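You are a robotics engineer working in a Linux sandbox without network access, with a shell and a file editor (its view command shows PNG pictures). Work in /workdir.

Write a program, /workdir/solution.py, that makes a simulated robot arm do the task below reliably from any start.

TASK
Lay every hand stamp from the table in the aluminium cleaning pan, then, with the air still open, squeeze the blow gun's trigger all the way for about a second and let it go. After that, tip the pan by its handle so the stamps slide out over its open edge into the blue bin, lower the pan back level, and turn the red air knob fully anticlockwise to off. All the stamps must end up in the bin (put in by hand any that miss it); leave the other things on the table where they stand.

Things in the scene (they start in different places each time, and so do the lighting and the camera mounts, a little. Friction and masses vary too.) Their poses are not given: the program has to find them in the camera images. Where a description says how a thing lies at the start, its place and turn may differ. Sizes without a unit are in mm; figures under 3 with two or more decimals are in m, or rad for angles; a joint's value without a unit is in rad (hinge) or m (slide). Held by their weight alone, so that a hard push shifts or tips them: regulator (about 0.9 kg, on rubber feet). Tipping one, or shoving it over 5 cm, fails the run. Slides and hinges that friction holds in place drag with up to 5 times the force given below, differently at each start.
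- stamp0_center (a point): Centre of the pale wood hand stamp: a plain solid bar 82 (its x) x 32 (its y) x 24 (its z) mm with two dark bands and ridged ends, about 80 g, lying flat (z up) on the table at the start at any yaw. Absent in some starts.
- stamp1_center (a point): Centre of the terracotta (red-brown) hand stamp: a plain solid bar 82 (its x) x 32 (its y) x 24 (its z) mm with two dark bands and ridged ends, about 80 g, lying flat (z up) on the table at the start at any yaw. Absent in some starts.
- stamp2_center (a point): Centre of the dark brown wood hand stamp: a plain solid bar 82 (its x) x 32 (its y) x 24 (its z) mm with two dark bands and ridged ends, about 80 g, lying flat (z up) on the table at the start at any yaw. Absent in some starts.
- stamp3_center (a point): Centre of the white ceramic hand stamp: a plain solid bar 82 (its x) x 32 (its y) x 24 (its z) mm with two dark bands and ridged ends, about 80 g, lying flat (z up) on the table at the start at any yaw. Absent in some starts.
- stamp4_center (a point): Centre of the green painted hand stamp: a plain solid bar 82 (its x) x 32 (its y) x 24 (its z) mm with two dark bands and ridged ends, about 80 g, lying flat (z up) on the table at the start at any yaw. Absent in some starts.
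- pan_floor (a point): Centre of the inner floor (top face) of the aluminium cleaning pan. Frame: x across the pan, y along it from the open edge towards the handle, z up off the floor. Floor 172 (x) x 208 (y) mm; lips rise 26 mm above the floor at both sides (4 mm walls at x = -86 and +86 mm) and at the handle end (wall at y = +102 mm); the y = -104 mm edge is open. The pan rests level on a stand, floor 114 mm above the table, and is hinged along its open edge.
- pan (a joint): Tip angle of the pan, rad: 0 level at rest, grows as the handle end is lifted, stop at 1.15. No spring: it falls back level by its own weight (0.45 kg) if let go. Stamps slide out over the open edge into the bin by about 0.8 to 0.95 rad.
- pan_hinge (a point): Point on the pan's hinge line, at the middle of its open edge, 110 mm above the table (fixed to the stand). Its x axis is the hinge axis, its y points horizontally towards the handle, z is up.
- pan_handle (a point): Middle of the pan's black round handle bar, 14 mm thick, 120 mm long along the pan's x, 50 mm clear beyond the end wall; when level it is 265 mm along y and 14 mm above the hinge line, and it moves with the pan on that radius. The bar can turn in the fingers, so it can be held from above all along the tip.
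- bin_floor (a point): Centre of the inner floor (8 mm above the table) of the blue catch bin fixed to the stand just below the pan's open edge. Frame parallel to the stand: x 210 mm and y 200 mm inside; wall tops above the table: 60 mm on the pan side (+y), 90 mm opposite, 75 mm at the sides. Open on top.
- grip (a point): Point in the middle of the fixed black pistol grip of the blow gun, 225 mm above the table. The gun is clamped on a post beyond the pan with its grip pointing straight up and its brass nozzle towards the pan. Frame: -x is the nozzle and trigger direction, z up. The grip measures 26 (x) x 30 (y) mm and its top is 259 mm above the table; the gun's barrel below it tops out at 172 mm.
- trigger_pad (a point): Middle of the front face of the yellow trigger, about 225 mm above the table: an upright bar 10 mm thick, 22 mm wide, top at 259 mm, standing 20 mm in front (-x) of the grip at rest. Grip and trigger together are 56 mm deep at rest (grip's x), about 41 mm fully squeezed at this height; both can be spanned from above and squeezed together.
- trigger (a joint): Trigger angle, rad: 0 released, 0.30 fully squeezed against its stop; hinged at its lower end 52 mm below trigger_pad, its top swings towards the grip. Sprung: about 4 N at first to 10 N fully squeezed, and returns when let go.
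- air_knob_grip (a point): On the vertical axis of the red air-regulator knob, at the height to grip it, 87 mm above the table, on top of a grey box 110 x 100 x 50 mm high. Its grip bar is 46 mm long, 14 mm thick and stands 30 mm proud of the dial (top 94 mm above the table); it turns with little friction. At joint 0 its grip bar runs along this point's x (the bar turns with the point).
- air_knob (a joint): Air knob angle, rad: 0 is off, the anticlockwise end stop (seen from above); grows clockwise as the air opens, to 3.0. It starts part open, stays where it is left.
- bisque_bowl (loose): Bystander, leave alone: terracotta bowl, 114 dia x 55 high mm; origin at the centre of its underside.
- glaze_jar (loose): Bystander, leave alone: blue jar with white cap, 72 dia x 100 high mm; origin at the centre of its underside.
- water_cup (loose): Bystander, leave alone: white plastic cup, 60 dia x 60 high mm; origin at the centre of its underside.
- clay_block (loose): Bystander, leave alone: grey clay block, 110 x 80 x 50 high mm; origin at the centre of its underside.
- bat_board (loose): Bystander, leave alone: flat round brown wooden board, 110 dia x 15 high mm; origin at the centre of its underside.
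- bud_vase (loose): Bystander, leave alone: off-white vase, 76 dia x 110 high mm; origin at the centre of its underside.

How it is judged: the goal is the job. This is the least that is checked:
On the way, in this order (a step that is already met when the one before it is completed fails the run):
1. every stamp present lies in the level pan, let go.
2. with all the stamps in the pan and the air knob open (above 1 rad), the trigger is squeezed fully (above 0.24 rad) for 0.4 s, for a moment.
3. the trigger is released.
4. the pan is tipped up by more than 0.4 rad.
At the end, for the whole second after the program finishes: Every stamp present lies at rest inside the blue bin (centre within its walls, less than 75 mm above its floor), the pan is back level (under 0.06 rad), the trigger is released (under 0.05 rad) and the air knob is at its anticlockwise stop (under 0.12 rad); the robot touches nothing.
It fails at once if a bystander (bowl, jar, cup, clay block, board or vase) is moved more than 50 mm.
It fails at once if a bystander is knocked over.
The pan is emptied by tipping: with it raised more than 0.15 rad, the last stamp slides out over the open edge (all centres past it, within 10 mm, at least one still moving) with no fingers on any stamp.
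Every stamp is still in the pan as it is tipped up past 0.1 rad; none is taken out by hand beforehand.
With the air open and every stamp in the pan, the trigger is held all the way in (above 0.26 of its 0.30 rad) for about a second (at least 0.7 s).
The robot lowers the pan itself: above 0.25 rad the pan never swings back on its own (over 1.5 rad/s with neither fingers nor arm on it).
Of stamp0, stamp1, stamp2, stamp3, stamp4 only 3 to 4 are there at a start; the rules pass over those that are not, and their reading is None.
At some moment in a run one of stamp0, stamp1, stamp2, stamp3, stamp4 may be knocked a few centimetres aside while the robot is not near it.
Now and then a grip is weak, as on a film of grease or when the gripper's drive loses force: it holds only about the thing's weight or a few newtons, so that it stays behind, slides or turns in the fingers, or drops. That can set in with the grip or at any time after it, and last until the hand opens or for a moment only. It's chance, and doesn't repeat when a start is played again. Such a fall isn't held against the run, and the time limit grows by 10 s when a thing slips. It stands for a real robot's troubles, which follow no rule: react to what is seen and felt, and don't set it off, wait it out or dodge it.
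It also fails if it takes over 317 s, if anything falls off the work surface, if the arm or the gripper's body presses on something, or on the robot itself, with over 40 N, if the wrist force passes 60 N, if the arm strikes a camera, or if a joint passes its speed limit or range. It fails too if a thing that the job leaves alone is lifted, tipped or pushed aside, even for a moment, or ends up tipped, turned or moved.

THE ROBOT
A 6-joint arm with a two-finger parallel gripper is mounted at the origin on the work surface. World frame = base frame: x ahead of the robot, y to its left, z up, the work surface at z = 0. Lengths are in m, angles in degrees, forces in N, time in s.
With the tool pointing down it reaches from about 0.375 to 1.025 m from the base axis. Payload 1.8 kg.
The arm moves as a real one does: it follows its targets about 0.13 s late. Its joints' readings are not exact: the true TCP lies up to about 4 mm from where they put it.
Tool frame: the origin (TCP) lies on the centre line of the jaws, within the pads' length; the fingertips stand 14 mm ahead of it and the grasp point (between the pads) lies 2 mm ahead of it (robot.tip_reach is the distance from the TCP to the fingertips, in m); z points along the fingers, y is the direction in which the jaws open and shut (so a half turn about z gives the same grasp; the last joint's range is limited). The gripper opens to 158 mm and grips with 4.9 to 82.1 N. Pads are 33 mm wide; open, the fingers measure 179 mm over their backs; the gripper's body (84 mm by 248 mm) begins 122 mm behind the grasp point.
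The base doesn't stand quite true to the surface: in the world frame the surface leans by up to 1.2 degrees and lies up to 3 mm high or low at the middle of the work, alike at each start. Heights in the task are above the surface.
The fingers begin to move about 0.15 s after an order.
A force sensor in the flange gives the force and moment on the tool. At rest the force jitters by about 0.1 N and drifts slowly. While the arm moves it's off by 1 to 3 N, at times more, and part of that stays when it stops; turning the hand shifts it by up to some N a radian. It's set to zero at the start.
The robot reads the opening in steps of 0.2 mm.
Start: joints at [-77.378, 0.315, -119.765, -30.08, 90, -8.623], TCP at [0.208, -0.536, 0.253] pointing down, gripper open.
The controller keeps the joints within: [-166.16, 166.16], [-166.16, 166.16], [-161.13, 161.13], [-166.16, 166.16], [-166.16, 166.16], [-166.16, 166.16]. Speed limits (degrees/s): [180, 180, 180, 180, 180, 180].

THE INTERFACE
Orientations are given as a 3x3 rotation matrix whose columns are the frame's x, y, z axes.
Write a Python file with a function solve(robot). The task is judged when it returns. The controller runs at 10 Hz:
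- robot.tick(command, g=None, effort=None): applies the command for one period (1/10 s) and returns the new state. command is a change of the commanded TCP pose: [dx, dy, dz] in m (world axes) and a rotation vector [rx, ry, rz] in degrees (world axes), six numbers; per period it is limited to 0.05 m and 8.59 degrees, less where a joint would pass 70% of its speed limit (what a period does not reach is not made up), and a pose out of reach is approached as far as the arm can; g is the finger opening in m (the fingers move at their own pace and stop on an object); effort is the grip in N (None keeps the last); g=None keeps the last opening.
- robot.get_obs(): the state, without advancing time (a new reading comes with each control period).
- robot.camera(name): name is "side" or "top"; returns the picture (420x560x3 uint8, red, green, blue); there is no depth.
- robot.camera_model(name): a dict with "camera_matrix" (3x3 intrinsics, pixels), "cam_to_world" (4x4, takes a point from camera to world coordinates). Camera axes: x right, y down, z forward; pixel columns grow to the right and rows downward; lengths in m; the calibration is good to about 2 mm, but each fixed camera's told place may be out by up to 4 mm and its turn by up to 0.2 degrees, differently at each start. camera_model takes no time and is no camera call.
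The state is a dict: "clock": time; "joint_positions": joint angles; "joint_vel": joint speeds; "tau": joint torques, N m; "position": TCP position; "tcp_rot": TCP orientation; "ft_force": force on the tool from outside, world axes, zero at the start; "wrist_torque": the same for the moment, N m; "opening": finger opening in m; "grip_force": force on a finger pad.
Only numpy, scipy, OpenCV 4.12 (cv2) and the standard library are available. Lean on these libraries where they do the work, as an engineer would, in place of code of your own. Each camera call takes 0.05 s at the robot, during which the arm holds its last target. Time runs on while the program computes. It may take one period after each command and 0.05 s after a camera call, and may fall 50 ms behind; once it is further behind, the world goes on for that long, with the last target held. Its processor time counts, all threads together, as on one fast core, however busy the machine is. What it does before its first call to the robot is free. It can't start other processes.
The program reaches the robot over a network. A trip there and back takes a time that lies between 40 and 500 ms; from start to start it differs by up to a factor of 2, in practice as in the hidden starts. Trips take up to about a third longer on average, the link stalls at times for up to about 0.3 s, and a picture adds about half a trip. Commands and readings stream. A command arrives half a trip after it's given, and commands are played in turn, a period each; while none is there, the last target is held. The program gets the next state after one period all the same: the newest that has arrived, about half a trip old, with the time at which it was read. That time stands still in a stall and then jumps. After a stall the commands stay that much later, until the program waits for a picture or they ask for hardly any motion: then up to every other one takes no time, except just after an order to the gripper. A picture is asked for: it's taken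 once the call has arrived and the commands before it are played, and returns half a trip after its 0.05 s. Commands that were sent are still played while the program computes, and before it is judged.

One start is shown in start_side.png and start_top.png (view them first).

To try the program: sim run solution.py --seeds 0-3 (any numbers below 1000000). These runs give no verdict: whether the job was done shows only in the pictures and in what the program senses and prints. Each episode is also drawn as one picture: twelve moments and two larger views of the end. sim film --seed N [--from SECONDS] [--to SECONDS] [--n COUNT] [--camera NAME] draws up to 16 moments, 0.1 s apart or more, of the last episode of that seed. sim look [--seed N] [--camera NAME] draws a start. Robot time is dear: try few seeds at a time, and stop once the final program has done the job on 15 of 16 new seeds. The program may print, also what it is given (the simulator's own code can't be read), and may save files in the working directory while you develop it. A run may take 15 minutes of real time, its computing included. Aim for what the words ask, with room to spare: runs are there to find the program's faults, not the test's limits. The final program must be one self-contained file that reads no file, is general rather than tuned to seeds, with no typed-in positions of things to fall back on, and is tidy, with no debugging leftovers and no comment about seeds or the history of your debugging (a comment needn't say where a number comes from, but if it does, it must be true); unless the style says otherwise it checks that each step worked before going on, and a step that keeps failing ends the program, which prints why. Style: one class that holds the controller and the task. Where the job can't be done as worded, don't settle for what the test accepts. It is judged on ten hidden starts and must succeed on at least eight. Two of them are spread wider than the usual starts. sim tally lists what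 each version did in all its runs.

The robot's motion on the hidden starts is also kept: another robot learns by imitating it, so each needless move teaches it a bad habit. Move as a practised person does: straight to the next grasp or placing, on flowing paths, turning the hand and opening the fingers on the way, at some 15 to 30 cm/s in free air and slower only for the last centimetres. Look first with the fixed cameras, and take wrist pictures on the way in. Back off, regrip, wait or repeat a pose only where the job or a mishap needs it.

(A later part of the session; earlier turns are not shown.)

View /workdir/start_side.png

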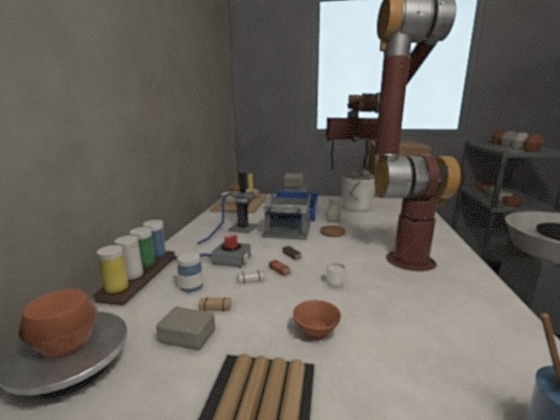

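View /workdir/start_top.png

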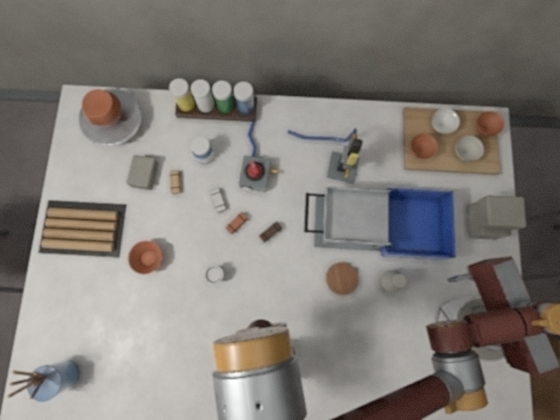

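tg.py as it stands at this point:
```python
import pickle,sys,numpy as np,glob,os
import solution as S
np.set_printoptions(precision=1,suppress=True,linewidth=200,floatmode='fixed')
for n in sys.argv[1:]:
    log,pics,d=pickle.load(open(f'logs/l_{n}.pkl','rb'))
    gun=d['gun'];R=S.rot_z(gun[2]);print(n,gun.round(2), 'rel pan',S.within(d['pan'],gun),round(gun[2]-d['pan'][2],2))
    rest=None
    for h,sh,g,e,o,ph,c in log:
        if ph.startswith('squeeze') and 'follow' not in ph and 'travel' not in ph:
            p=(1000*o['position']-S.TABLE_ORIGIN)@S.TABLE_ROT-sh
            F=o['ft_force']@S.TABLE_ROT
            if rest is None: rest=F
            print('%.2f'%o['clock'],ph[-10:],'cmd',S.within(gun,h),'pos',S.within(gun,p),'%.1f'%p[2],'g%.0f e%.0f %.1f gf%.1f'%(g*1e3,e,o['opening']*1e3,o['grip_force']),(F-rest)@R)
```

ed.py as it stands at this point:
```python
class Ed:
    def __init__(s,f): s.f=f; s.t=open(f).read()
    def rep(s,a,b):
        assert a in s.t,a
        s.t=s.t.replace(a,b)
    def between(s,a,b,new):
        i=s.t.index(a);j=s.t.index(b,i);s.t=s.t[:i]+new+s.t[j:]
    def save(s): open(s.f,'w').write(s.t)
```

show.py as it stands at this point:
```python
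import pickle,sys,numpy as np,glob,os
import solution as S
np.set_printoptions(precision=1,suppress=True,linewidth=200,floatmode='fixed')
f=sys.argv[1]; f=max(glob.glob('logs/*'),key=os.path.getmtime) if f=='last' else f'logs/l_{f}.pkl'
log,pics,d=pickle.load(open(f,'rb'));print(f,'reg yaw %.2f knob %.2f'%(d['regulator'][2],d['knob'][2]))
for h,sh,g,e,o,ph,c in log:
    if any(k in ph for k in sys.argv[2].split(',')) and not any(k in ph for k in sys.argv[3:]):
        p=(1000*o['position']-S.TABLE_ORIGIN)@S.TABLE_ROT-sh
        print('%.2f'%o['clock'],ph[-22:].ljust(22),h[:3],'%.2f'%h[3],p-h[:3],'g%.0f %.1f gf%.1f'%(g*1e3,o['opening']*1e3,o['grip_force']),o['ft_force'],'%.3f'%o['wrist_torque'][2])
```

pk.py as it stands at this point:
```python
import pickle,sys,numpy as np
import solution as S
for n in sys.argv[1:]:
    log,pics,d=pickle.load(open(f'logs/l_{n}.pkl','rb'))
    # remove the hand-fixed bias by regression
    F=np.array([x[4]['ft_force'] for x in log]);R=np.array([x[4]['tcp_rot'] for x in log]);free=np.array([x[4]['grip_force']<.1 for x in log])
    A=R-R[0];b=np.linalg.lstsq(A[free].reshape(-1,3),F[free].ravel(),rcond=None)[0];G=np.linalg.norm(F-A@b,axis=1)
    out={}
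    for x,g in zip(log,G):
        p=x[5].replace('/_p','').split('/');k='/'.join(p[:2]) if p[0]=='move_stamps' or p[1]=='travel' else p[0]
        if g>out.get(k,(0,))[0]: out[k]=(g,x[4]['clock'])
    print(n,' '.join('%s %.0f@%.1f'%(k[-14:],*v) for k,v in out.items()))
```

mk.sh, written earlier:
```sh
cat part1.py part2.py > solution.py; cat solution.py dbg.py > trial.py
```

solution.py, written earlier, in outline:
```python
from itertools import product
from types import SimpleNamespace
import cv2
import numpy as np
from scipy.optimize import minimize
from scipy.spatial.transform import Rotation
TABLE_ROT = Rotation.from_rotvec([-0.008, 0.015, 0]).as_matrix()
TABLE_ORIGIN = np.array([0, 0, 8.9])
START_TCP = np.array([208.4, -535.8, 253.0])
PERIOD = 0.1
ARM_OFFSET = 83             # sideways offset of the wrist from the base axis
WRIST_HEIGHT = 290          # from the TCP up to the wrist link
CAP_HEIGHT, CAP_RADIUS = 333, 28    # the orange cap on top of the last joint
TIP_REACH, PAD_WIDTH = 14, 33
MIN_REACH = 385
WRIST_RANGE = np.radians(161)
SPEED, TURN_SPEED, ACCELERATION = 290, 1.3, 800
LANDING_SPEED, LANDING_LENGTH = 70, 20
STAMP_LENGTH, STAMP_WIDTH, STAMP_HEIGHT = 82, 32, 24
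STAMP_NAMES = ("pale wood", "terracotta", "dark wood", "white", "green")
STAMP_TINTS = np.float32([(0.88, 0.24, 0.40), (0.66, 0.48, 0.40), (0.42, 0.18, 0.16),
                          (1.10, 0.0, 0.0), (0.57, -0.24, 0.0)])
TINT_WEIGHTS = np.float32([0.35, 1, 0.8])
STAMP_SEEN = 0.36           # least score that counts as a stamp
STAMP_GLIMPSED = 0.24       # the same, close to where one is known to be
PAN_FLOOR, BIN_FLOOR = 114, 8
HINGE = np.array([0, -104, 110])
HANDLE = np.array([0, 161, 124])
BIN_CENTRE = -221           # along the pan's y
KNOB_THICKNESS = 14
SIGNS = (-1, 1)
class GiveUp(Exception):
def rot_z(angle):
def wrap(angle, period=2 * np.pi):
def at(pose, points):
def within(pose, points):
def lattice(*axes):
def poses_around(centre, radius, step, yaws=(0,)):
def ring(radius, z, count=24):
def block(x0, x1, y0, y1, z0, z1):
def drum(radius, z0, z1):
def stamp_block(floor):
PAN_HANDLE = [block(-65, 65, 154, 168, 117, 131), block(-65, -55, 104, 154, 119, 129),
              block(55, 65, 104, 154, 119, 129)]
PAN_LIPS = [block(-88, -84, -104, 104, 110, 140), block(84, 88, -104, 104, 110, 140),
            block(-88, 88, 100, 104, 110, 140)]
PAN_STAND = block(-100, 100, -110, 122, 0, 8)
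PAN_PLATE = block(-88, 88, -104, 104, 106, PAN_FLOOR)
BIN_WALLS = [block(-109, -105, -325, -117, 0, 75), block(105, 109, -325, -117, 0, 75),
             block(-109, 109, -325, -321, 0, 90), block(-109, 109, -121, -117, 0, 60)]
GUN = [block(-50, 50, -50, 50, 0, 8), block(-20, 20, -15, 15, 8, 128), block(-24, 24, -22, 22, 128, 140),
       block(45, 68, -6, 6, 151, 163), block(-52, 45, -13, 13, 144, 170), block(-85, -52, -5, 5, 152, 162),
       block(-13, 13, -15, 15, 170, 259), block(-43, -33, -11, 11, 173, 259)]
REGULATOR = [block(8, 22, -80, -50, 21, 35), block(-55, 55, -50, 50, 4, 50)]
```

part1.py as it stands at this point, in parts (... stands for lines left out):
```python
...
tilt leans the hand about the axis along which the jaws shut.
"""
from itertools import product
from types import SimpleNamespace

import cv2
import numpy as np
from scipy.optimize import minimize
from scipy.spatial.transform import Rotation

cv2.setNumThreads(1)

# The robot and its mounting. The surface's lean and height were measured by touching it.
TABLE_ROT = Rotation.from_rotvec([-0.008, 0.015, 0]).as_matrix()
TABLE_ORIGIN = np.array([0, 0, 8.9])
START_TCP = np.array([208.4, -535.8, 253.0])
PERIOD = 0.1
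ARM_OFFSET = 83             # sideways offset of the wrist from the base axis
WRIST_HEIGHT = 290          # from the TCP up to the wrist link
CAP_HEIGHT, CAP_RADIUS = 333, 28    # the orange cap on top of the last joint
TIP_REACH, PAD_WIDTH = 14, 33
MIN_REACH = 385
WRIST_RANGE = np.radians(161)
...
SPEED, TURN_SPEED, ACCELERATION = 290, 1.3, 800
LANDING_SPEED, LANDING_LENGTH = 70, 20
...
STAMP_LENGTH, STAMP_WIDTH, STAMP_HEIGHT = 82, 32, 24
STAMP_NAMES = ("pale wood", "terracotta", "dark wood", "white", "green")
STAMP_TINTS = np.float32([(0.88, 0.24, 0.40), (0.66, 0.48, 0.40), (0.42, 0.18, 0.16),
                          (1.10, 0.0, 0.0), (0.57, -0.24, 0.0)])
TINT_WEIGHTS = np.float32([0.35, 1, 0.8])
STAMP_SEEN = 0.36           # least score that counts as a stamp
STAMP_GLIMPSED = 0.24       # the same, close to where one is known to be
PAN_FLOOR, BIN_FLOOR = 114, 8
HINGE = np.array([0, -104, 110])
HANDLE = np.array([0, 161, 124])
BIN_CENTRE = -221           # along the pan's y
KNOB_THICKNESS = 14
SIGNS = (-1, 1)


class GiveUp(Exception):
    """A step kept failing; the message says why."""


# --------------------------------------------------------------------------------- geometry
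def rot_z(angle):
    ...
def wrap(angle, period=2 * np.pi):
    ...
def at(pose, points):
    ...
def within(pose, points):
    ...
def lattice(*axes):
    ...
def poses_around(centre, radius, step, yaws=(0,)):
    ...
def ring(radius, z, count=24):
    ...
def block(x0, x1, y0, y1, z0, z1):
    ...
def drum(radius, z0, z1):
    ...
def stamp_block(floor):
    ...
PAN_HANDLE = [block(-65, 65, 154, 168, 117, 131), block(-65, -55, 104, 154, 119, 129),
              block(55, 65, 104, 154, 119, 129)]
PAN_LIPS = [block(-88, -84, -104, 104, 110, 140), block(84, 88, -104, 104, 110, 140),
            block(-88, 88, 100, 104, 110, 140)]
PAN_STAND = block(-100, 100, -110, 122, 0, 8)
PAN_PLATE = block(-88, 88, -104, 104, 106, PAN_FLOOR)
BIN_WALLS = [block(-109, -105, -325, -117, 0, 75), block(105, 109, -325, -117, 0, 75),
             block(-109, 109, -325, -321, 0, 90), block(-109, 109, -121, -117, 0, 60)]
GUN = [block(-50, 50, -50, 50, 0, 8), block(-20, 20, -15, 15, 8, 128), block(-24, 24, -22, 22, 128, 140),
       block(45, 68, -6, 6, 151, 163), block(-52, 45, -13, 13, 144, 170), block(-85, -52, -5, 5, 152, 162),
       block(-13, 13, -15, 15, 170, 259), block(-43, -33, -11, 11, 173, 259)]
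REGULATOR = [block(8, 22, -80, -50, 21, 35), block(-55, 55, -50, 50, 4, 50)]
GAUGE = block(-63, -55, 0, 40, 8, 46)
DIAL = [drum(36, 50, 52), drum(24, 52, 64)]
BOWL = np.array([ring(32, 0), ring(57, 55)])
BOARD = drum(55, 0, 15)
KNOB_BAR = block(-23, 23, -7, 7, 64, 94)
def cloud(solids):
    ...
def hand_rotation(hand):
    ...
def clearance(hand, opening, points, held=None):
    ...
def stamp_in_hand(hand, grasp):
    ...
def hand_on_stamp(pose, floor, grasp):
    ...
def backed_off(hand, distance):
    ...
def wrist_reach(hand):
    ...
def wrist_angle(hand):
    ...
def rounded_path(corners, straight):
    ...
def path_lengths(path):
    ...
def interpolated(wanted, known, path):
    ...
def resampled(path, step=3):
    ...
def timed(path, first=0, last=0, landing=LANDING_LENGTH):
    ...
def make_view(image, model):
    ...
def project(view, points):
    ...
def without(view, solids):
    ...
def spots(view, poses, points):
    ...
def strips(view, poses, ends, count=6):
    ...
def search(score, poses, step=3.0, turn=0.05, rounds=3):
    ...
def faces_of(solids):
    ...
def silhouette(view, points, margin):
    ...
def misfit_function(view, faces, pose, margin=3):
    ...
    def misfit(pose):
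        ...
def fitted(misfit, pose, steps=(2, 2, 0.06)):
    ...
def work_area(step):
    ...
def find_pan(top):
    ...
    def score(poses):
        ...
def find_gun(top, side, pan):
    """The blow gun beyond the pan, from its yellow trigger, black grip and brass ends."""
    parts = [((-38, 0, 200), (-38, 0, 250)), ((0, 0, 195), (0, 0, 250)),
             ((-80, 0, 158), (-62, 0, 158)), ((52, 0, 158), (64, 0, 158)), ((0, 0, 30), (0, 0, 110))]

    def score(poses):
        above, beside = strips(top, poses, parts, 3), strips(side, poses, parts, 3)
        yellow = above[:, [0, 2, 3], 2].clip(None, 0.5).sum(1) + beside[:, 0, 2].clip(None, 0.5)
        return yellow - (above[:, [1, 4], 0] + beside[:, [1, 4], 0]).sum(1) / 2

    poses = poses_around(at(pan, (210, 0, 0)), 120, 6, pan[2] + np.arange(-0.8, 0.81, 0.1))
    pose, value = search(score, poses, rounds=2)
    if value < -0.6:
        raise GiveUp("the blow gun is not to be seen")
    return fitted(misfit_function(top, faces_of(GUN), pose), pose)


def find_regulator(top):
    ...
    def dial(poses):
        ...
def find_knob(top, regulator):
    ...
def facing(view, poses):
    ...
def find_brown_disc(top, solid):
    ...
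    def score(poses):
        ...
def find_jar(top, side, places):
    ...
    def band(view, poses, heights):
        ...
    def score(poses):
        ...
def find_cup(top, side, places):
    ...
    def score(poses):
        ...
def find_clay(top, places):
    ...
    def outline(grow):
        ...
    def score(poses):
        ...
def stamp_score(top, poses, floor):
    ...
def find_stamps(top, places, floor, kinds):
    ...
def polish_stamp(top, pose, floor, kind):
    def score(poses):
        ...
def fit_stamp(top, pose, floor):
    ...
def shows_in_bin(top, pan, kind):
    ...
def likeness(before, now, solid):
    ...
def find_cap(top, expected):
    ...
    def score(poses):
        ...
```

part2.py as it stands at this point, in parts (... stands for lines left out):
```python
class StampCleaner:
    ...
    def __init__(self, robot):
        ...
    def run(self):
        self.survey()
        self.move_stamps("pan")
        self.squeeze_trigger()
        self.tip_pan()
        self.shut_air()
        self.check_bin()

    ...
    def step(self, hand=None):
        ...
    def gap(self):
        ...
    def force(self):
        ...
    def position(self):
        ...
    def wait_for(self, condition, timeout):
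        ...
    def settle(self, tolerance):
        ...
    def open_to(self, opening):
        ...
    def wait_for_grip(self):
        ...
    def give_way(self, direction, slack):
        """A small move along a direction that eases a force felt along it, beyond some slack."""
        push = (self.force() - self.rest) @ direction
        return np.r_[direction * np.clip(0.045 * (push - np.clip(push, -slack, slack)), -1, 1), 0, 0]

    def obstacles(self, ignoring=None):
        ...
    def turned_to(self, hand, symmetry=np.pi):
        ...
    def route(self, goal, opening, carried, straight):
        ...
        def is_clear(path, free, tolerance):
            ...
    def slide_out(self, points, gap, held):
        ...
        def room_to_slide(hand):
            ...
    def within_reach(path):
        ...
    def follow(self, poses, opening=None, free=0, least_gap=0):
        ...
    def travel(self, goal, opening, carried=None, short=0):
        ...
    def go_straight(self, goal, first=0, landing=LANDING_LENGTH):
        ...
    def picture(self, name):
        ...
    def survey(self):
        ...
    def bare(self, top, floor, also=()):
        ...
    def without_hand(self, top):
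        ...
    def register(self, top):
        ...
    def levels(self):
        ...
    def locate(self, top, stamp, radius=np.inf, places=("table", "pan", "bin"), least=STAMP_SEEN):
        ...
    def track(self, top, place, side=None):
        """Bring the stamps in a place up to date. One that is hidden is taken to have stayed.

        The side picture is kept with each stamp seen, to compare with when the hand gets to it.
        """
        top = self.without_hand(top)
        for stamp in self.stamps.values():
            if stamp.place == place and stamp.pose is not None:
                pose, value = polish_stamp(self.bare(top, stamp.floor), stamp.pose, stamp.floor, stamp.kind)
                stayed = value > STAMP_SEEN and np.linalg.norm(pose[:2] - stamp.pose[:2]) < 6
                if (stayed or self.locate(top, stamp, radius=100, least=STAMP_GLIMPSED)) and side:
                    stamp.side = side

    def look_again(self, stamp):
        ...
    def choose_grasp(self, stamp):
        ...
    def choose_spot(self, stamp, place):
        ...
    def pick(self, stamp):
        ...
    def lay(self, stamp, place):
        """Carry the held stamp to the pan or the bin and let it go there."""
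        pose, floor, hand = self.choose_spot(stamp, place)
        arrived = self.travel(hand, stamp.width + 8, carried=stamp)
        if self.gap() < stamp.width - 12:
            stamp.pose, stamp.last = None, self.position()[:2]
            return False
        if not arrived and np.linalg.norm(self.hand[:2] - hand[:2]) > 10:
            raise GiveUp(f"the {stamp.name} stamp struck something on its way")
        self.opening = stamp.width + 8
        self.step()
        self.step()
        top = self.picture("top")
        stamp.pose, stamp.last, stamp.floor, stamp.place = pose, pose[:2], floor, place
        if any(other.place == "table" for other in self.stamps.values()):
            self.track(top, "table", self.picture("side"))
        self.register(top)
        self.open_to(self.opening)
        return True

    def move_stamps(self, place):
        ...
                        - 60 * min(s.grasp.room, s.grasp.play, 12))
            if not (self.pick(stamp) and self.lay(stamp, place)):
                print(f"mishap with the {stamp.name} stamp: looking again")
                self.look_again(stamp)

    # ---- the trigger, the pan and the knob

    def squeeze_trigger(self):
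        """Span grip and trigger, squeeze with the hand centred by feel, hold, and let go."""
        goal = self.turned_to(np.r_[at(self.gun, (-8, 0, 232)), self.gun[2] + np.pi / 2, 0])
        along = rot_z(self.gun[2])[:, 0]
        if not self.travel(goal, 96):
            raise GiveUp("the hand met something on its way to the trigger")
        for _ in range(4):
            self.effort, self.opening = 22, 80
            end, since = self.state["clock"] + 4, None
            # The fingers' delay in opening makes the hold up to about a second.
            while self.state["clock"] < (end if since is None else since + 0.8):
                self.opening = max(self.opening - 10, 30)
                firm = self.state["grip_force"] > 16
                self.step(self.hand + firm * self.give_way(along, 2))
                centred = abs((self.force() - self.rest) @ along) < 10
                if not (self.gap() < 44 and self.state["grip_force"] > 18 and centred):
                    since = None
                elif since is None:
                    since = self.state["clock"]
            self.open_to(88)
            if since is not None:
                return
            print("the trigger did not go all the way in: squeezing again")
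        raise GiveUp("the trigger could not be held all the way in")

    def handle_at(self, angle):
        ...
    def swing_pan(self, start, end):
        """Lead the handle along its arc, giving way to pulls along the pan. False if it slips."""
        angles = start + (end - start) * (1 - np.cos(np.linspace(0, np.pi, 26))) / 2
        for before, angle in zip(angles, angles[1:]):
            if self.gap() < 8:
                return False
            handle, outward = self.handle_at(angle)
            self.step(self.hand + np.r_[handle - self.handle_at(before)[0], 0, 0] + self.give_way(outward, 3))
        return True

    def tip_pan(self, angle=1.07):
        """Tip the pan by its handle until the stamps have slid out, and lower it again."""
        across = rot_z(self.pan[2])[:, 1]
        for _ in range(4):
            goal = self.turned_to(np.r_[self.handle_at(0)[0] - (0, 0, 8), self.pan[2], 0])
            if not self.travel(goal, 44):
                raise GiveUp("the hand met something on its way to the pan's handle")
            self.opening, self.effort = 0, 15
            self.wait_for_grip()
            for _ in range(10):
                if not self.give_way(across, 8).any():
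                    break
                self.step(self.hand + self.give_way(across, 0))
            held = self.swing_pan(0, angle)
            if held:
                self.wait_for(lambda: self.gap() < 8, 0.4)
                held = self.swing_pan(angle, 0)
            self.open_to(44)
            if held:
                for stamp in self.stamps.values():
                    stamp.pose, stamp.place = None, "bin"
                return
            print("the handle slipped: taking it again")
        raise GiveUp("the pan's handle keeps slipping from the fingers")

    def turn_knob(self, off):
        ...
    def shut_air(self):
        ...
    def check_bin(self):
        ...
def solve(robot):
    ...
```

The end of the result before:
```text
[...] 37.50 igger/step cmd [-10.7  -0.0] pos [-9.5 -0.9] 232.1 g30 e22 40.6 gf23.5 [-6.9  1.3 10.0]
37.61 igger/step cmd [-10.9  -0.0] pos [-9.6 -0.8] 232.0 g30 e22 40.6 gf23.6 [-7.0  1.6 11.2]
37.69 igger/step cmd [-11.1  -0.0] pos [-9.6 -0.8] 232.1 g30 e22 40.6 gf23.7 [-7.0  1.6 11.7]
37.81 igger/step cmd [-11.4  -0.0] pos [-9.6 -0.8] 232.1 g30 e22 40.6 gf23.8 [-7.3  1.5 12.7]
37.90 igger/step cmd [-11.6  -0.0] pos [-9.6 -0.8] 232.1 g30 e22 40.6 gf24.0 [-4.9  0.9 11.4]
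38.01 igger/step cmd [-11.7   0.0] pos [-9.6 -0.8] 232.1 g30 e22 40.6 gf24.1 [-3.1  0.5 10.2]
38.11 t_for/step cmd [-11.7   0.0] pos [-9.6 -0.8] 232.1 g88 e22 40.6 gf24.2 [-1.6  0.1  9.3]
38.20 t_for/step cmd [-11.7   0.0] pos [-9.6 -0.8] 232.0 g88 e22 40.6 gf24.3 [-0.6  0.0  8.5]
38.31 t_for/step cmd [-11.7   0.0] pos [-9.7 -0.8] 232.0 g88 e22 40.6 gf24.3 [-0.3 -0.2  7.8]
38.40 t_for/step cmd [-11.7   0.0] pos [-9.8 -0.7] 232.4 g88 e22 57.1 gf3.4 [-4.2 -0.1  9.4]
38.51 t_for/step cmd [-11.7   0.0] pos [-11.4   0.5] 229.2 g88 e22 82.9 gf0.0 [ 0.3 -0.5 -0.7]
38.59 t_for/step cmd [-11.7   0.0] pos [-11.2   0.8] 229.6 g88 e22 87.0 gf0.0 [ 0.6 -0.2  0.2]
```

```bash
cd /workdir && python3 tg.py 1710808 1710898 1800396 2>&1 | grep -E "rel pan|g88" | awk '/rel pan/{print;n=0;next}{if(n++==0)print}'; cat > tg2.py <<'E'
import pickle,sys,numpy as np,cv2
import solution as S
T={1494102:-15.3,1657377:-4.9,1541243:-13.1,1710547:-4.6,1643682:-9.6}
rows=[]
for n,t in T.items():
    log,pics,d=pickle.load(open(f'logs/l_{n}.pkl','rb'))
    gun=d['gun'];true=np.r_[S.at(gun,(t+7.5,0,0))[:2],gun[2]]
    col=[]
    for k,nm in enumerate(('top','side')):
        im=pics[k][1];v=S.make_view(im,d['models'][nm])
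        if n==1494102: print(nm,v.eye)
        c=S.project(v,S.at(gun,(0,0,190 if k else 160))).round().astype(int);Z=4;h=45
        cr=cv2.resize(cv2.copyMakeBorder(im,h,h,h,h,0)[c[1]:c[1]+2*h,c[0]:c[0]+2*h],None,fx=Z,fy=Z,interpolation=cv2.INTER_CUBIC)
        raw=cr.copy()
        for s in S.GUN[4:]:
            uv=(S.project(v,S.at(true,s.reshape(-1,3)))-c+h+.5)*Z-.5
            cv2.polylines(cr,[cv2.convexHull(uv.round().astype(np.int32))],True,(255,0,0),1)
        col+= [raw,cr] if k==0 else [cr]
    rows.append(np.vstack(col))
cv2.imwrite('/tmp/a.png',np.hstack(rows)[...,::-1])
E
python3 tg2.py
```

View /tmp/a.png

```text
1710808 [ 673.1 -165.4   -0.1] rel pan [185.4 -22.1] -0.02
27.10 t_for/step cmd [-4.2 -0.0] pos [-3.8 -0.5] 231.9 g88 e22 41.6 gf20.0 [ 1.2 -2.0  1.9]
1710898 [604.7 -31.9   0.1] rel pan [182.3  29.6] 0.14
32.16 t_for/step cmd [-7.4  0.0] pos [-7.7 -0.8] 231.4 g88 e22 41.1 gf20.9 [-0.1 -2.4 -0.4]
1800396 [ 670.5 -235.2    0.0] rel pan [193.1  33.4] 0.13
top [ 210.06983193   36.99579536 1288.82391281]
side [ 263.52703748 1107.6460246   520.33312843]
```

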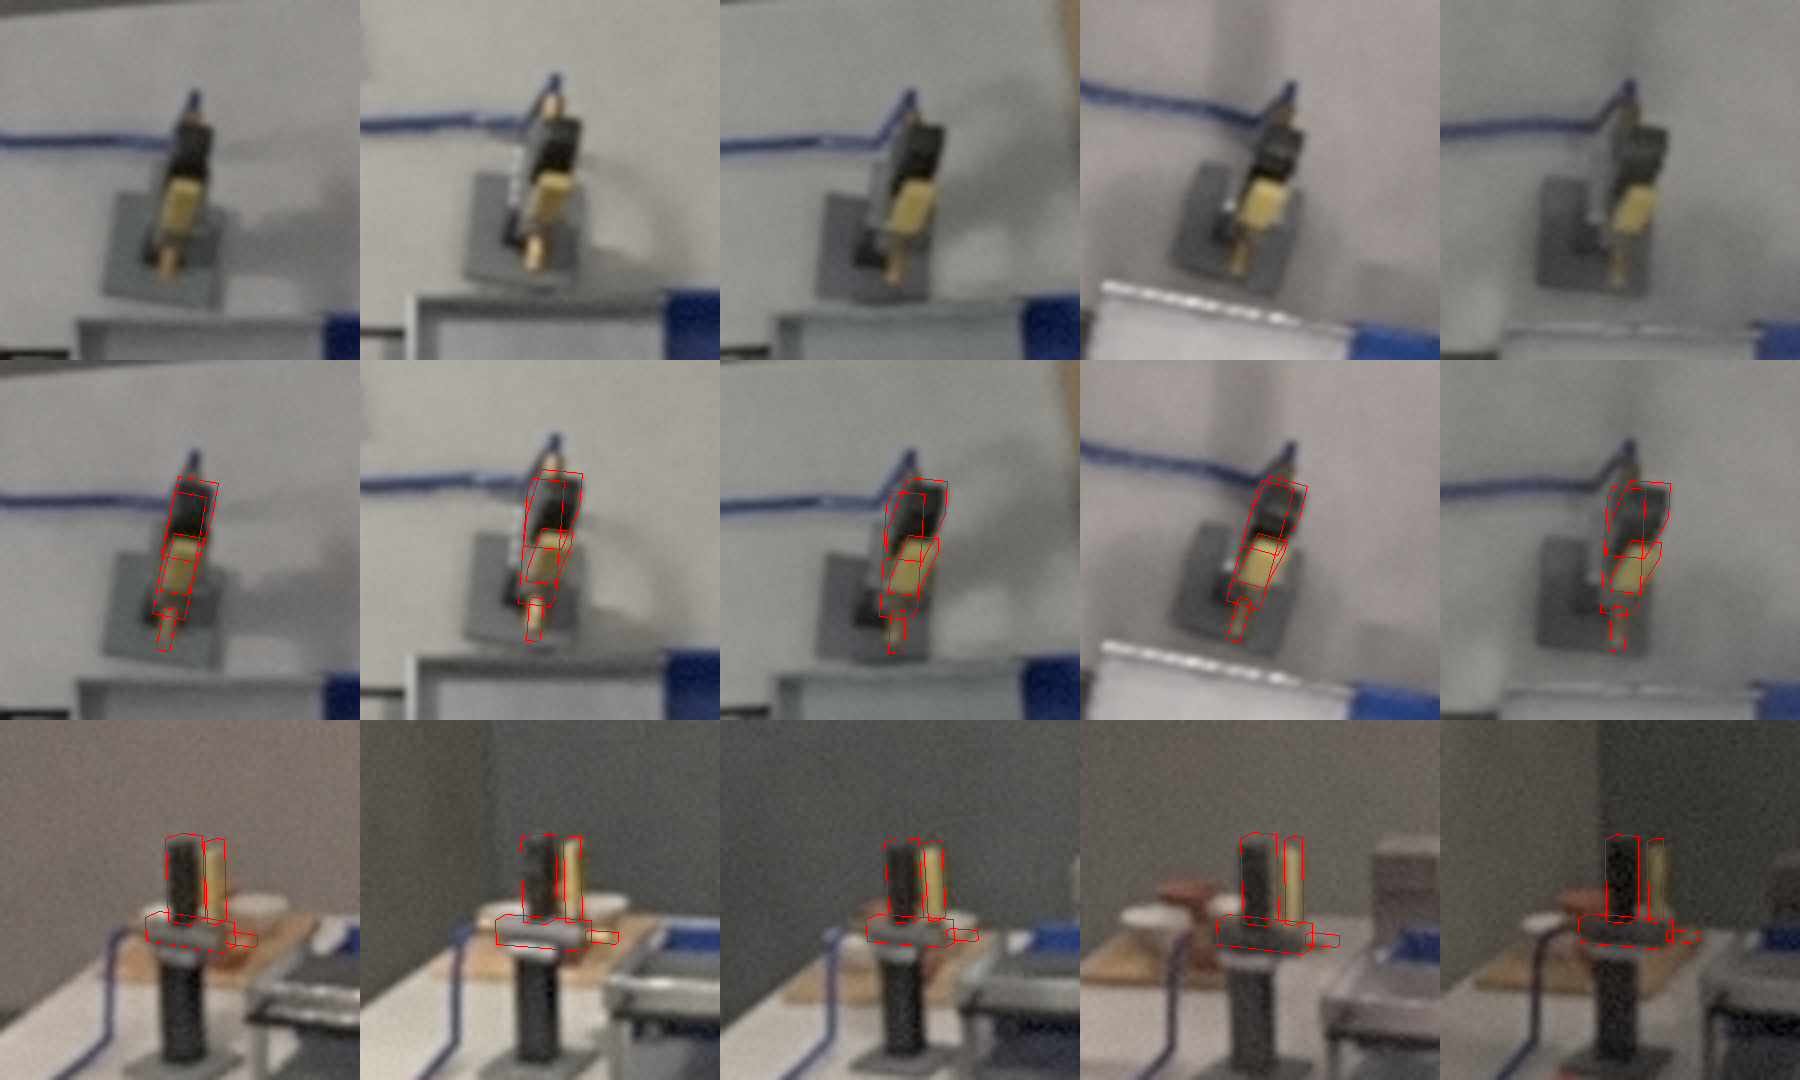

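```bash
cd /workdir && cat > tg3.py <<'E'
import pickle,sys,numpy as np,cv2
import solution as S
from solution import *
np.set_printoptions(precision=1,suppress=True,linewidth=200,floatmode='fixed')
T={1494102:-15.3,1657377:-4.9,1541243:-13.1,1710547:-4.6,1643682:-9.6,1710808:-3.8,1710898:-7.7}
def yfit(view,pose,axes):
    solid=GUN[-1]
    # yellow centroid vs centroid of the silhouette
    for it in range(3):
        corner,pix,mask=silhouette(view,at(pose,solid),4)
        y=pix[...,2]; y=np.where(mask,y,0); hi=np.percentile(y[mask],93); w=np.clip((y-0.25*hi)/(0.5*hi),0,1)
        vv,uu=np.mgrid[:w.shape[0],:w.shape[1]]
        c=np.array([(w*uu).sum(),(w*vv).sum()])/w.sum()+corner
        def cen(p):
            m=cv2.moments(cv2.convexHull(np.float32(project(view,at(p,solid).reshape(-1,3))))); return np.array([m['m10'],m['m01']])/m['m00']
        J=np.array([cen(np.r_[at(pose,e)[:2],pose[2]])-cen(pose) for e in np.eye(3)[axes]]).T
        d=np.linalg.lstsq(J,c-cen(pose),rcond=None)[0]
        pose=np.r_[at(pose,d@np.eye(3)[axes])[:2],pose[2]]
    return pose
for n,t in T.items():
    log,pics,d=pickle.load(open(f'logs/l_{n}.pkl','rb'))
    gun=d['gun'];true=np.r_[S.at(gun,(t+7.5,0,0))[:2],gun[2]]
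    sh=[x[1] for x in log if x[5].startswith('squeeze')][-1]
    top,side=(make_view(pics[k][1],d['models'][nm]) for k,nm in enumerate(('top','side')))
    a=yfit(top,gun,[0,1]); b=yfit(side,a,[0]); b[:2]-=sh[:2]
    up=fitted(misfit_function(top,faces_of(GUN[4:]),gun),gun)
    print(n,'old',within(true,gun),'ytop',within(true,a),'yside',within(true,b),'upper',within(true,up),'shift',sh)
E
python3 tg3.py
```

```text
1494102 old [ 7.8 -0.0] ytop [-2.1  0.6] yside [-3.1  5.4] upper [7.3 1.7] shift [-4.5 -3.7  0.0]
1657377 old [-2.6  0.0] ytop [-0.8 -0.7] yside [0.5 0.3] upper [-2.8 -0.1] shift [-0.5 -0.9  0.0]
1541243 old [ 5.6 -0.0] ytop [-0.7  0.9] yside [-1.1  4.1] upper [-1.1  1.9] shift [ 2.9 -3.8  0.0]
1710547 old [-2.9  0.0] ytop [-1.4 -0.4] yside [-1.4  0.2] upper [-3.1  1.4] shift [ 4.3 -1.5  0.0]
1643682 old [ 2.1 -0.0] ytop [-1.6 -0.2] yside [-5.7  2.6] upper [-1.8  1.9] shift [ 1.3 -2.9  0.0]
1710808 old [-3.7 -0.0] ytop [-0.6 -0.7] yside [-9.2  4.1] upper [-4.2  0.1] shift [ 0.5 -4.9  0.0]
1710898 old [0.2 0.0] ytop [1.1 0.5] yside [-3.2  2.2] upper [-2.1  2.5] shift [ 3.5 -1.4  0.0]
```

```bash
cd /workdir && cat > e.py <<'E'
from ed import Ed
e=Ed('part1.py')
e.rep("from scipy.optimize import minimize\n","from scipy.ndimage import center_of_mass\nfrom scipy.optimize import minimize\n")
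e.rep('''    return fitted(misfit_function(top, faces_of(GUN), pose), pose)
''','''    pose = fitted(misfit_function(top, faces_of(GUN), pose), pose)
    for _ in range(3):      # the middle of the yellow patch fixes the place best
        trigger = at(pose, GUN[-1])
        corner, pixels, mask = silhouette(top, trigger, 4)
        yellow = pixels[..., 2] * mask
        patch = corner + center_of_mass((2 * yellow / np.percentile(yellow[mask], 93) - 0.5).clip(0, 1))[::-1]
        middle, *neighbours = project(top, trigger.mean((0, 1)) + [(0, 0, 0), (1, 0, 0), (0, 1, 0)])
        pose[:2] += (patch - middle) @ np.linalg.inv(neighbours - middle)
    return pose
''')
e.save()
e=Ed('part2.py')
e.rep("np.clip(0.045 * (push","np.clip(0.04 * (push")
e.rep("(-8, 0, 232)","(-7, 0, 232)")
e.rep("self.effort, self.opening = 22, 80","self.effort, self.opening = 18, 80")
e.between('                firm = self.state["grip_force"] > 16','                    since = None','''                firm = self.state["grip_force"] > 13
                self.step(self.hand + firm * self.give_way(along, 4))
                if self.gap() > SQUEEZED_DEPTH + 2.5 or self.state["grip_force"] < 13:
''')
e.save()
e=Ed('part1.py')
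e.rep("KNOB_THICKNESS = 14\n","KNOB_THICKNESS = 14\nSQUEEZED_DEPTH = 41         # grip and trigger together\n");e.save()
E
python3 e.py; sh mk.sh; cat util.py | head -30; cat >> tg3.py <<'E'
    g=find_gun(top,side,d['pan']); print('    new',within(true,g))
E
python3 tg3.py | grep new
python3 show.py 1643682 tip_pan travel | awk 'NR%2==0'; python3 pk.py 1494102 1657377 1541243 1710547 1643682
```

```text
import pickle,cv2,numpy as np
np.set_printoptions(precision=4,suppress=True,linewidth=160)
def load(s): return pickle.load(open(f'/workdir/data/s{s}.pkl','rb'))
def proj(m,P):
    T=m['cam_to_world'];K=m['camera_matrix'];c=(np.asarray(P,float)-T[:3,3])@T[:3,:3]
    return c[...,:2]/c[...,2:]*K[0,0]+K[:2,2]
def back(m,uv,z):
    T=m['cam_to_world'];K=m['camera_matrix'];d=T[:3,:3]@np.r_[(np.array(uv)-K[:2,2])/K[0,0],1]
    return T[:3,3]+d*(z-T[2,3])/d[2]
def crop(im,c,w,h,f):
    M=np.array([[f,0,-(c[0]-w/2)*f],[0,f,-(c[1]-h/2)*f]],float)
    return cv2.warpAffine(im.astype(np.float32),M,(int(w*f),int(h*f)),flags=cv2.INTER_CUBIC).clip(0,255).astype(np.uint8)
def grid(ims,n,name):
    ims=list(ims)
    while len(ims)%n: ims.append(ims[0]*0)
    cv2.imwrite(name,np.vstack([np.hstack(ims[i:i+n]) for i in range(0,len(ims),n)])[...,::-1])
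def rect(im,m,z,x0,x1,y0,y1,res):
    xs=np.arange(x1,x0,-res);ys=np.arange(y1,y0,-res)
    X,Y=np.meshgrid(xs,ys,indexing='ij');uv=proj(m,np.stack([X,Y,X*0+z],-1)).astype(np.float32)
    return cv2.remap(im.astype(np.float32),uv[...,0],uv[...,1],cv2.INTER_CUBIC).clip(0,255).astype(np.uint8)
    new [0.1 0.4]
    new [ 2.0 -1.5]
    new [0.5 0.4]
    new [-0.5 -0.8]
    new [-0.5 -0.8]
    new [ 2.1 -1.4]
    new [2.6 0.2]
41.00 for_grip/wait_for/step [452.0 -55.1 116.0] -0.02 [ 3.3 -4.0 17.0] g0 44.0 gf0.0 [-5.3 -1.4  1.0] -0.139
41.21 for_grip/wait_for/step [452.0 -55.1 116.0] -0.02 [ 0.5 -1.8  2.8] g0 44.0 gf0.0 [-6.3 -1.7 -0.4] -0.128
41.41 for_grip/wait_for/step [452.0 -55.1 116.0] -0.02 [1.4 0.9 1.7] g0 13.4 gf15.0 [-7.4  1.7  3.1] -0.374
41.58 tip_pan/swing_pan/step [451.9 -55.4 120.5] -0.02 [ 1.4  1.2 -2.9] g0 13.4 gf15.0 [-10.0   1.6   7.3] -0.392
41.79 tip_pan/swing_pan/step [451.9 -56.5 133.5] -0.02 [  1.4   2.3 -15.9] g0 13.4 gf15.0 [-6.8  0.6  3.8] -0.377
42.01 tip_pan/swing_pan/step [451.9 -59.8 154.2] -0.02 [  1.3   5.0 -27.5] g0 13.4 gf15.0 [ 3.7 -3.5 -5.7] -0.356
42.19 tip_pan/swing_pan/step [451.8 -66.7 180.7] -0.02 [  0.8  10.1 -38.5] g0 13.4 gf15.0 [ 3.5 -5.3 -6.4] -0.327
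42.40 tip_pan/swing_pan/step [451.6 -78.3 210.7] -0.02 [  0.1  17.1 -44.6] g0 13.6 gf15.0 [ 2.6 -5.1 -6.3] -0.349
42.60 tip_pan/swing_pan/step [451.3 -94.9 241.4] -0.02 [ -0.0  25.7 -47.7] g0 13.6 gf15.1 [ 0.6 -3.1 -5.5] -0.396
42.77 tip_pan/swing_pan/step [ 451.0 -115.6  270.3] -0.02 [ -0.0  36.0 -50.8] g0 13.6 gf15.0 [-0.5  0.6 -3.8] -0.422
43.01 tip_pan/swing_pan/step [ 450.6 -138.7  295.0] -0.02 [ -0.2  40.5 -42.2] g0 13.6 gf15.0 [-7.7  7.3  1.9] -0.465
43.20 tip_pan/swing_pan/step [ 450.2 -161.3  314.7] -0.02 [ -0.1  44.5 -37.1] g0 13.6 gf14.9 [-16.8  14.0   9.0] -0.456
43.40 tip_pan/swing_pan/step [ 449.9 -180.8  329.5] -0.02 [  0.3  42.3 -29.6] g0 13.6 gf14.9 [-21.9  19.6  16.4] -0.427
43.59 tip_pan/swing_pan/step [ 449.7 -194.8  339.5] -0.02 [  1.6  32.3 -19.9] g0 13.6 gf15.0 [-12.2   8.2   6.7] -0.429
43.81 tip_pan/swing_pan/step [ 449.5 -202.4  344.1] -0.02 [  1.2  19.5 -10.6] g0 13.6 gf15.0 [-5.6  3.7  1.6] -0.413
44.01 tip_pan/wait_for/step  [ 449.5 -203.4  344.6] -0.02 [ 0.8  8.7 -4.3] g0 13.6 gf15.0 [-5.1  2.3  2.2] -0.395
44.21 tip_pan/wait_for/step  [ 449.5 -203.4  344.6] -0.02 [ 0.6  1.1 -0.2] g0 13.4 gf15.0 [-4.2  2.0  1.6] -0.388
44.39 tip_pan/swing_pan/step [ 449.5 -202.4  344.2] -0.02 [ 0.5 -0.9  0.8] g0 13.4 gf15.0 [-2.6  1.8  0.3] -0.373
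44.61 tip_pan/swing_pan/step [ 449.7 -194.5  340.2] -0.02 [ 0.3 -8.9  4.9] g0 13.4 gf15.0 [-2.0  1.5 -0.1] -0.365
44.81 tip_pan/swing_pan/step [ 449.9 -179.6  331.7] -0.02 [  0.3 -19.3  11.0] g0 13.4 gf15.0 [-2.5  3.6  7.5] -0.325
45.00 tip_pan/swing_pan/step [ 450.3 -159.1  318.4] -0.02 [  0.3 -27.0  17.2] g0 13.4 gf15.0 [-1.9  2.4  5.8] -0.340
45.19 tip_pan/swing_pan/step [ 450.6 -136.0  299.3] -0.02 [  0.5 -32.2  24.5] g0 13.4 gf15.0 [1.4 0.0 3.0] -0.346
45.41 tip_pan/swing_pan/step [ 451.0 -112.9  274.6] -0.02 [  0.7 -31.5  30.0] g0 13.4 gf15.0 [ 3.8 -0.7  0.1] -0.286
45.60 tip_pan/swing_pan/step [451.3 -92.2 245.7] -0.02 [  0.1 -31.1  38.4] g0 13.4 gf15.0 [ 2.4 -1.1 -0.2] -0.194
45.78 tip_pan/swing_pan/step [451.6 -75.8 214.9] -0.02 [ -0.2 -27.8  44.5] g0 13.4 gf15.0 [-2.1  0.9  2.3] -0.322
45.99 tip_pan/swing_pan/step [451.8 -64.4 184.8] -0.02 [  0.3 -20.3  42.9] g0 13.4 gf15.0 [-1.1  3.6  0.9] -0.338
46.20 tip_pan/swing_pan/step [451.9 -57.4 158.3] -0.02 [  0.6 -13.2  37.4] g0 13.4 gf15.0 [-0.3  3.5 -0.1] -0.333
46.39 tip_pan/swing_pan/step [452.0 -54.0 137.7] -0.02 [ 0.9 -8.4 31.1] g0 13.4 gf15.0 [-1.0  3.7 -0.5] -0.323
46.59 tip_pan/swing_pan/step [452.0 -52.6 124.6] -0.02 [ 1.0 -5.0 21.2] g0 13.1 gf14.7 [-1.2  4.8 -1.0] -0.335
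46.79 tip_pan/swing_pan/step [452.0 -52.0 120.2] -0.02 [ 1.0 -3.5  9.9] g0 13.1 gf14.7 [-1.8  4.0 -1.1] -0.344
47.01 /open_to/wait_for/step [452.0 -52.0 120.2] -0.02 [ 1.1 -2.8  2.4] g44 12.9 gf14.6 [-1.7  3.8 -1.7] -0.325
47.19 /open_to/wait_for/step [452.0 -52.0 120.2] -0.02 [-0.6 -5.1  0.9] g44 35.1 gf0.0 [-6.4 -1.9 -1.2] -0.140
1494102 ve_stamps/pick 4@24.5 ove_stamps/lay 6@29.9 trigger/travel 7@31.1 queeze_trigger 56@33.9 tip_pan/travel 5@37.9 tip_pan 17@41.5 hut_air/travel 4@46.6 shut_air 4@52.4
1657377 ve_stamps/pick 5@15.3 ove_stamps/lay 5@5.9 trigger/travel 3@22.1 queeze_trigger 26@24.6 tip_pan/travel 3@26.7 tip_pan 21@32.7 hut_air/travel 3@37.2 shut_air 4@39.3
1541243 ve_stamps/pick 6@2.5 ove_stamps/lay 5@19.5 trigger/travel 4@22.9 queeze_trigger 50@25.6 tip_pan/travel 3@29.1 tip_pan 20@33.9 hut_air/travel 3@37.6 shut_air 4@40.2
1710547 ve_stamps/pick 5@16.2 ove_stamps/lay 5@12.6 trigger/travel 4@24.0 queeze_trigger 26@24.9 tip_pan/travel 3@28.6 tip_pan 16@30.9 hut_air/travel 3@36.0 shut_air 4@41.8
1643682 ve_stamps/pick 5@17.3 ove_stamps/lay 8@32.3 trigger/travel 2@34.4 queeze_trigger 15@37.8 tip_pan/travel 3@39.1 tip_pan 31@43.4 hut_air/travel 3@48.3 shut_air 6@50.2
```

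```bash
cd /workdir && cat > e.py <<'E'
from ed import Ed
e=Ed('part2.py')
e.rep("(-7, 0, 232)","(-8, 0, 232)")
e.rep("np.linspace(0, np.pi, 26)","np.linspace(0, np.pi, 28)")
e.between("        arrived = self.travel(hand, stamp.width + 8, carried=stamp)","        self.opening = stamp.width + 8\n",'''        for _ in range(3):
            arrived = self.travel(hand, stamp.width + 8, carried=stamp)
            if self.gap() < stamp.width - 12:
                stamp.pose, stamp.last = None, self.position()[:2]
                return False
            if arrived or np.linalg.norm(self.hand[:2] - hand[:2]) < 10:    # set down, if a little early
                break
            print(f"the {stamp.name} stamp brushed something: carrying it higher")
            self.go_straight(backed_off(self.hand, 40), landing=0)
        else:
            raise GiveUp(f"the {stamp.name} stamp keeps striking something on its way")
''')
e.between("            held = self.swing_pan(0, angle)","                for stamp in self.stamps.values():\n                    stamp.pose, stamp.place = None",'''            tipped = self.swing_pan(0, angle)
            if tipped:
                self.wait_for(lambda: self.gap() < 8, 0.4)
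                self.swing_pan(angle, 0)    # should the handle slip now, the pan falls back level
            self.open_to(44)
            if tipped:
''')
e.save()
E
python3 e.py; sh mk.sh
cat > inj1.py <<'E'

# fault injection: fingers forced open for a moment
_t=_Log.tick
_n={}
def _tick(s,c,g,e):
    import sys; f=sys._getframe(1); n=[]
    while f and f.f_code.co_name!='run': n.append(f.f_code.co_name); f=f.f_back
    key='lay' if 'lay' in n and 'follow' in n else 'swing' if 'swing_pan' in n else 'trig' if n[1]=='squeeze_trigger' else 'knob' if 'turn_knob' in n else None
    if key!=_n.get('key'):
        _n['key']=key; _n['k']=0; _n[key]=_n.get(key,0)+1
    _n['k']+=1
    for kk,occ,a,b,gg in FAULTS:
        if key==kk and _n[key]==occ and a<=_n['k']<=b:
            g=gg
            if _n['k']==a: print('\nINJECT',kk,occ,'t%.1f'%s.c.state['clock'])
    o=s.r.tick(c,g,e); s.log.append((s.c.hand.copy(),s.c.shift.copy(),g,e,o,'/'.join(n[::-1]),np.array(c)))
    return o
_Log.tick=_tick
E
(cat trial.py inj1.py; echo "FAULTS=[('lay',1,1,4,.040),('lay',3,8,9,.040),('swing',1,8,10,.03),('trig',1,8,11,.055),('knob',1,8,14,.03)]") > inj.py; sim run inj.py --seeds 8
```

```text
seed 8: stopped at 0.33 s: the program stopped with an error, or used up its computing time (0.33 s)
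  peaks (forces smoothed over 0.04 s; joint_speed as a share of its limit): {'wrist_N': 0.23, 'joint_speed': 0.0}
  printed:
    Traceback (most recent call last):
      File "/workdir/inj.py", line 1207, in solve
        try: L.c.run(); print('done')
             ~~~~~~~^^
      File "/workdir/inj.py", line 623, in run
        self.move_stamps("pan")
        ~~~~~~~~~~~~~~~~^^^^^^^
      File "/workdir/inj.py", line 1027, in move_stamps
        if not (self.pick(stamp) and self.lay(stamp, place)):
                ~~~~~~~~~^^^^^^^
      File "/workdir/inj.py", line 1203, in _p
        g=st.grasp; print('\nt%.1f pick'%self.state['clock'],st.name,st.pose.round(1),'turn %.1f off %s h %.0f tilt %.1f play %d room %.1f'%(g.turn,g.offset,g.height,g.tilt,g.play,g.room),end='; '); r=_pick(self,st); print('w %.1f'%self.gap(),end=''); return r
                                                                                                                                                                                                         ~~~~~^^^^^^^^^
      File "/workdir/inj.py", line 968, in pick
        if not self.travel(grasp.hand, grasp.width + 2 * grasp.play, short=48):
               ~~~~~~~~~~~^^^^^^^^^^^^^^^^^^^^^^^^^^^^^^^^^^^^^^^^^^^^^^^^^^^^
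      File "/workdir/inj.py", line 780, in travel
        return self.follow(poses, opening, free)
               ~~~~~~~~~~~^^^^^^^^^^^^^^^^^^^^^^
      File "/workdir/inj.py", line 758, in follow
        self.step(pose)
        ~~~~~~~~~^^^^^^
      File "/workdir/inj.py", line 638, in step
        self.state = self.robot.tick(np.r_[(position - self.sent[0]) / 1000, turn], self.opening / 1000, self.effort)
                     ~~~~~~~~~~~~~~~^^^^^^^^^^^^^^^^^^^^^^^^^^^^^^^^^^^^^^^^^^^^^^^^^^^^^^^^^^^^^^^^^^^^^^^^^^^^^^^^^
      File "/workdir/inj.py", line 1220, in _tick
        _n['k']+=1
        ~~^^^^^
    KeyError: 'k'
    /workdir/logs/l_1574877.pkl
    
    t0.3 pick dark wood [494.8  11.9   1.6] turn 3.1 off [0 0] h 21 tilt 0.0 play 15 room 34.4; shifts []
1 run
```

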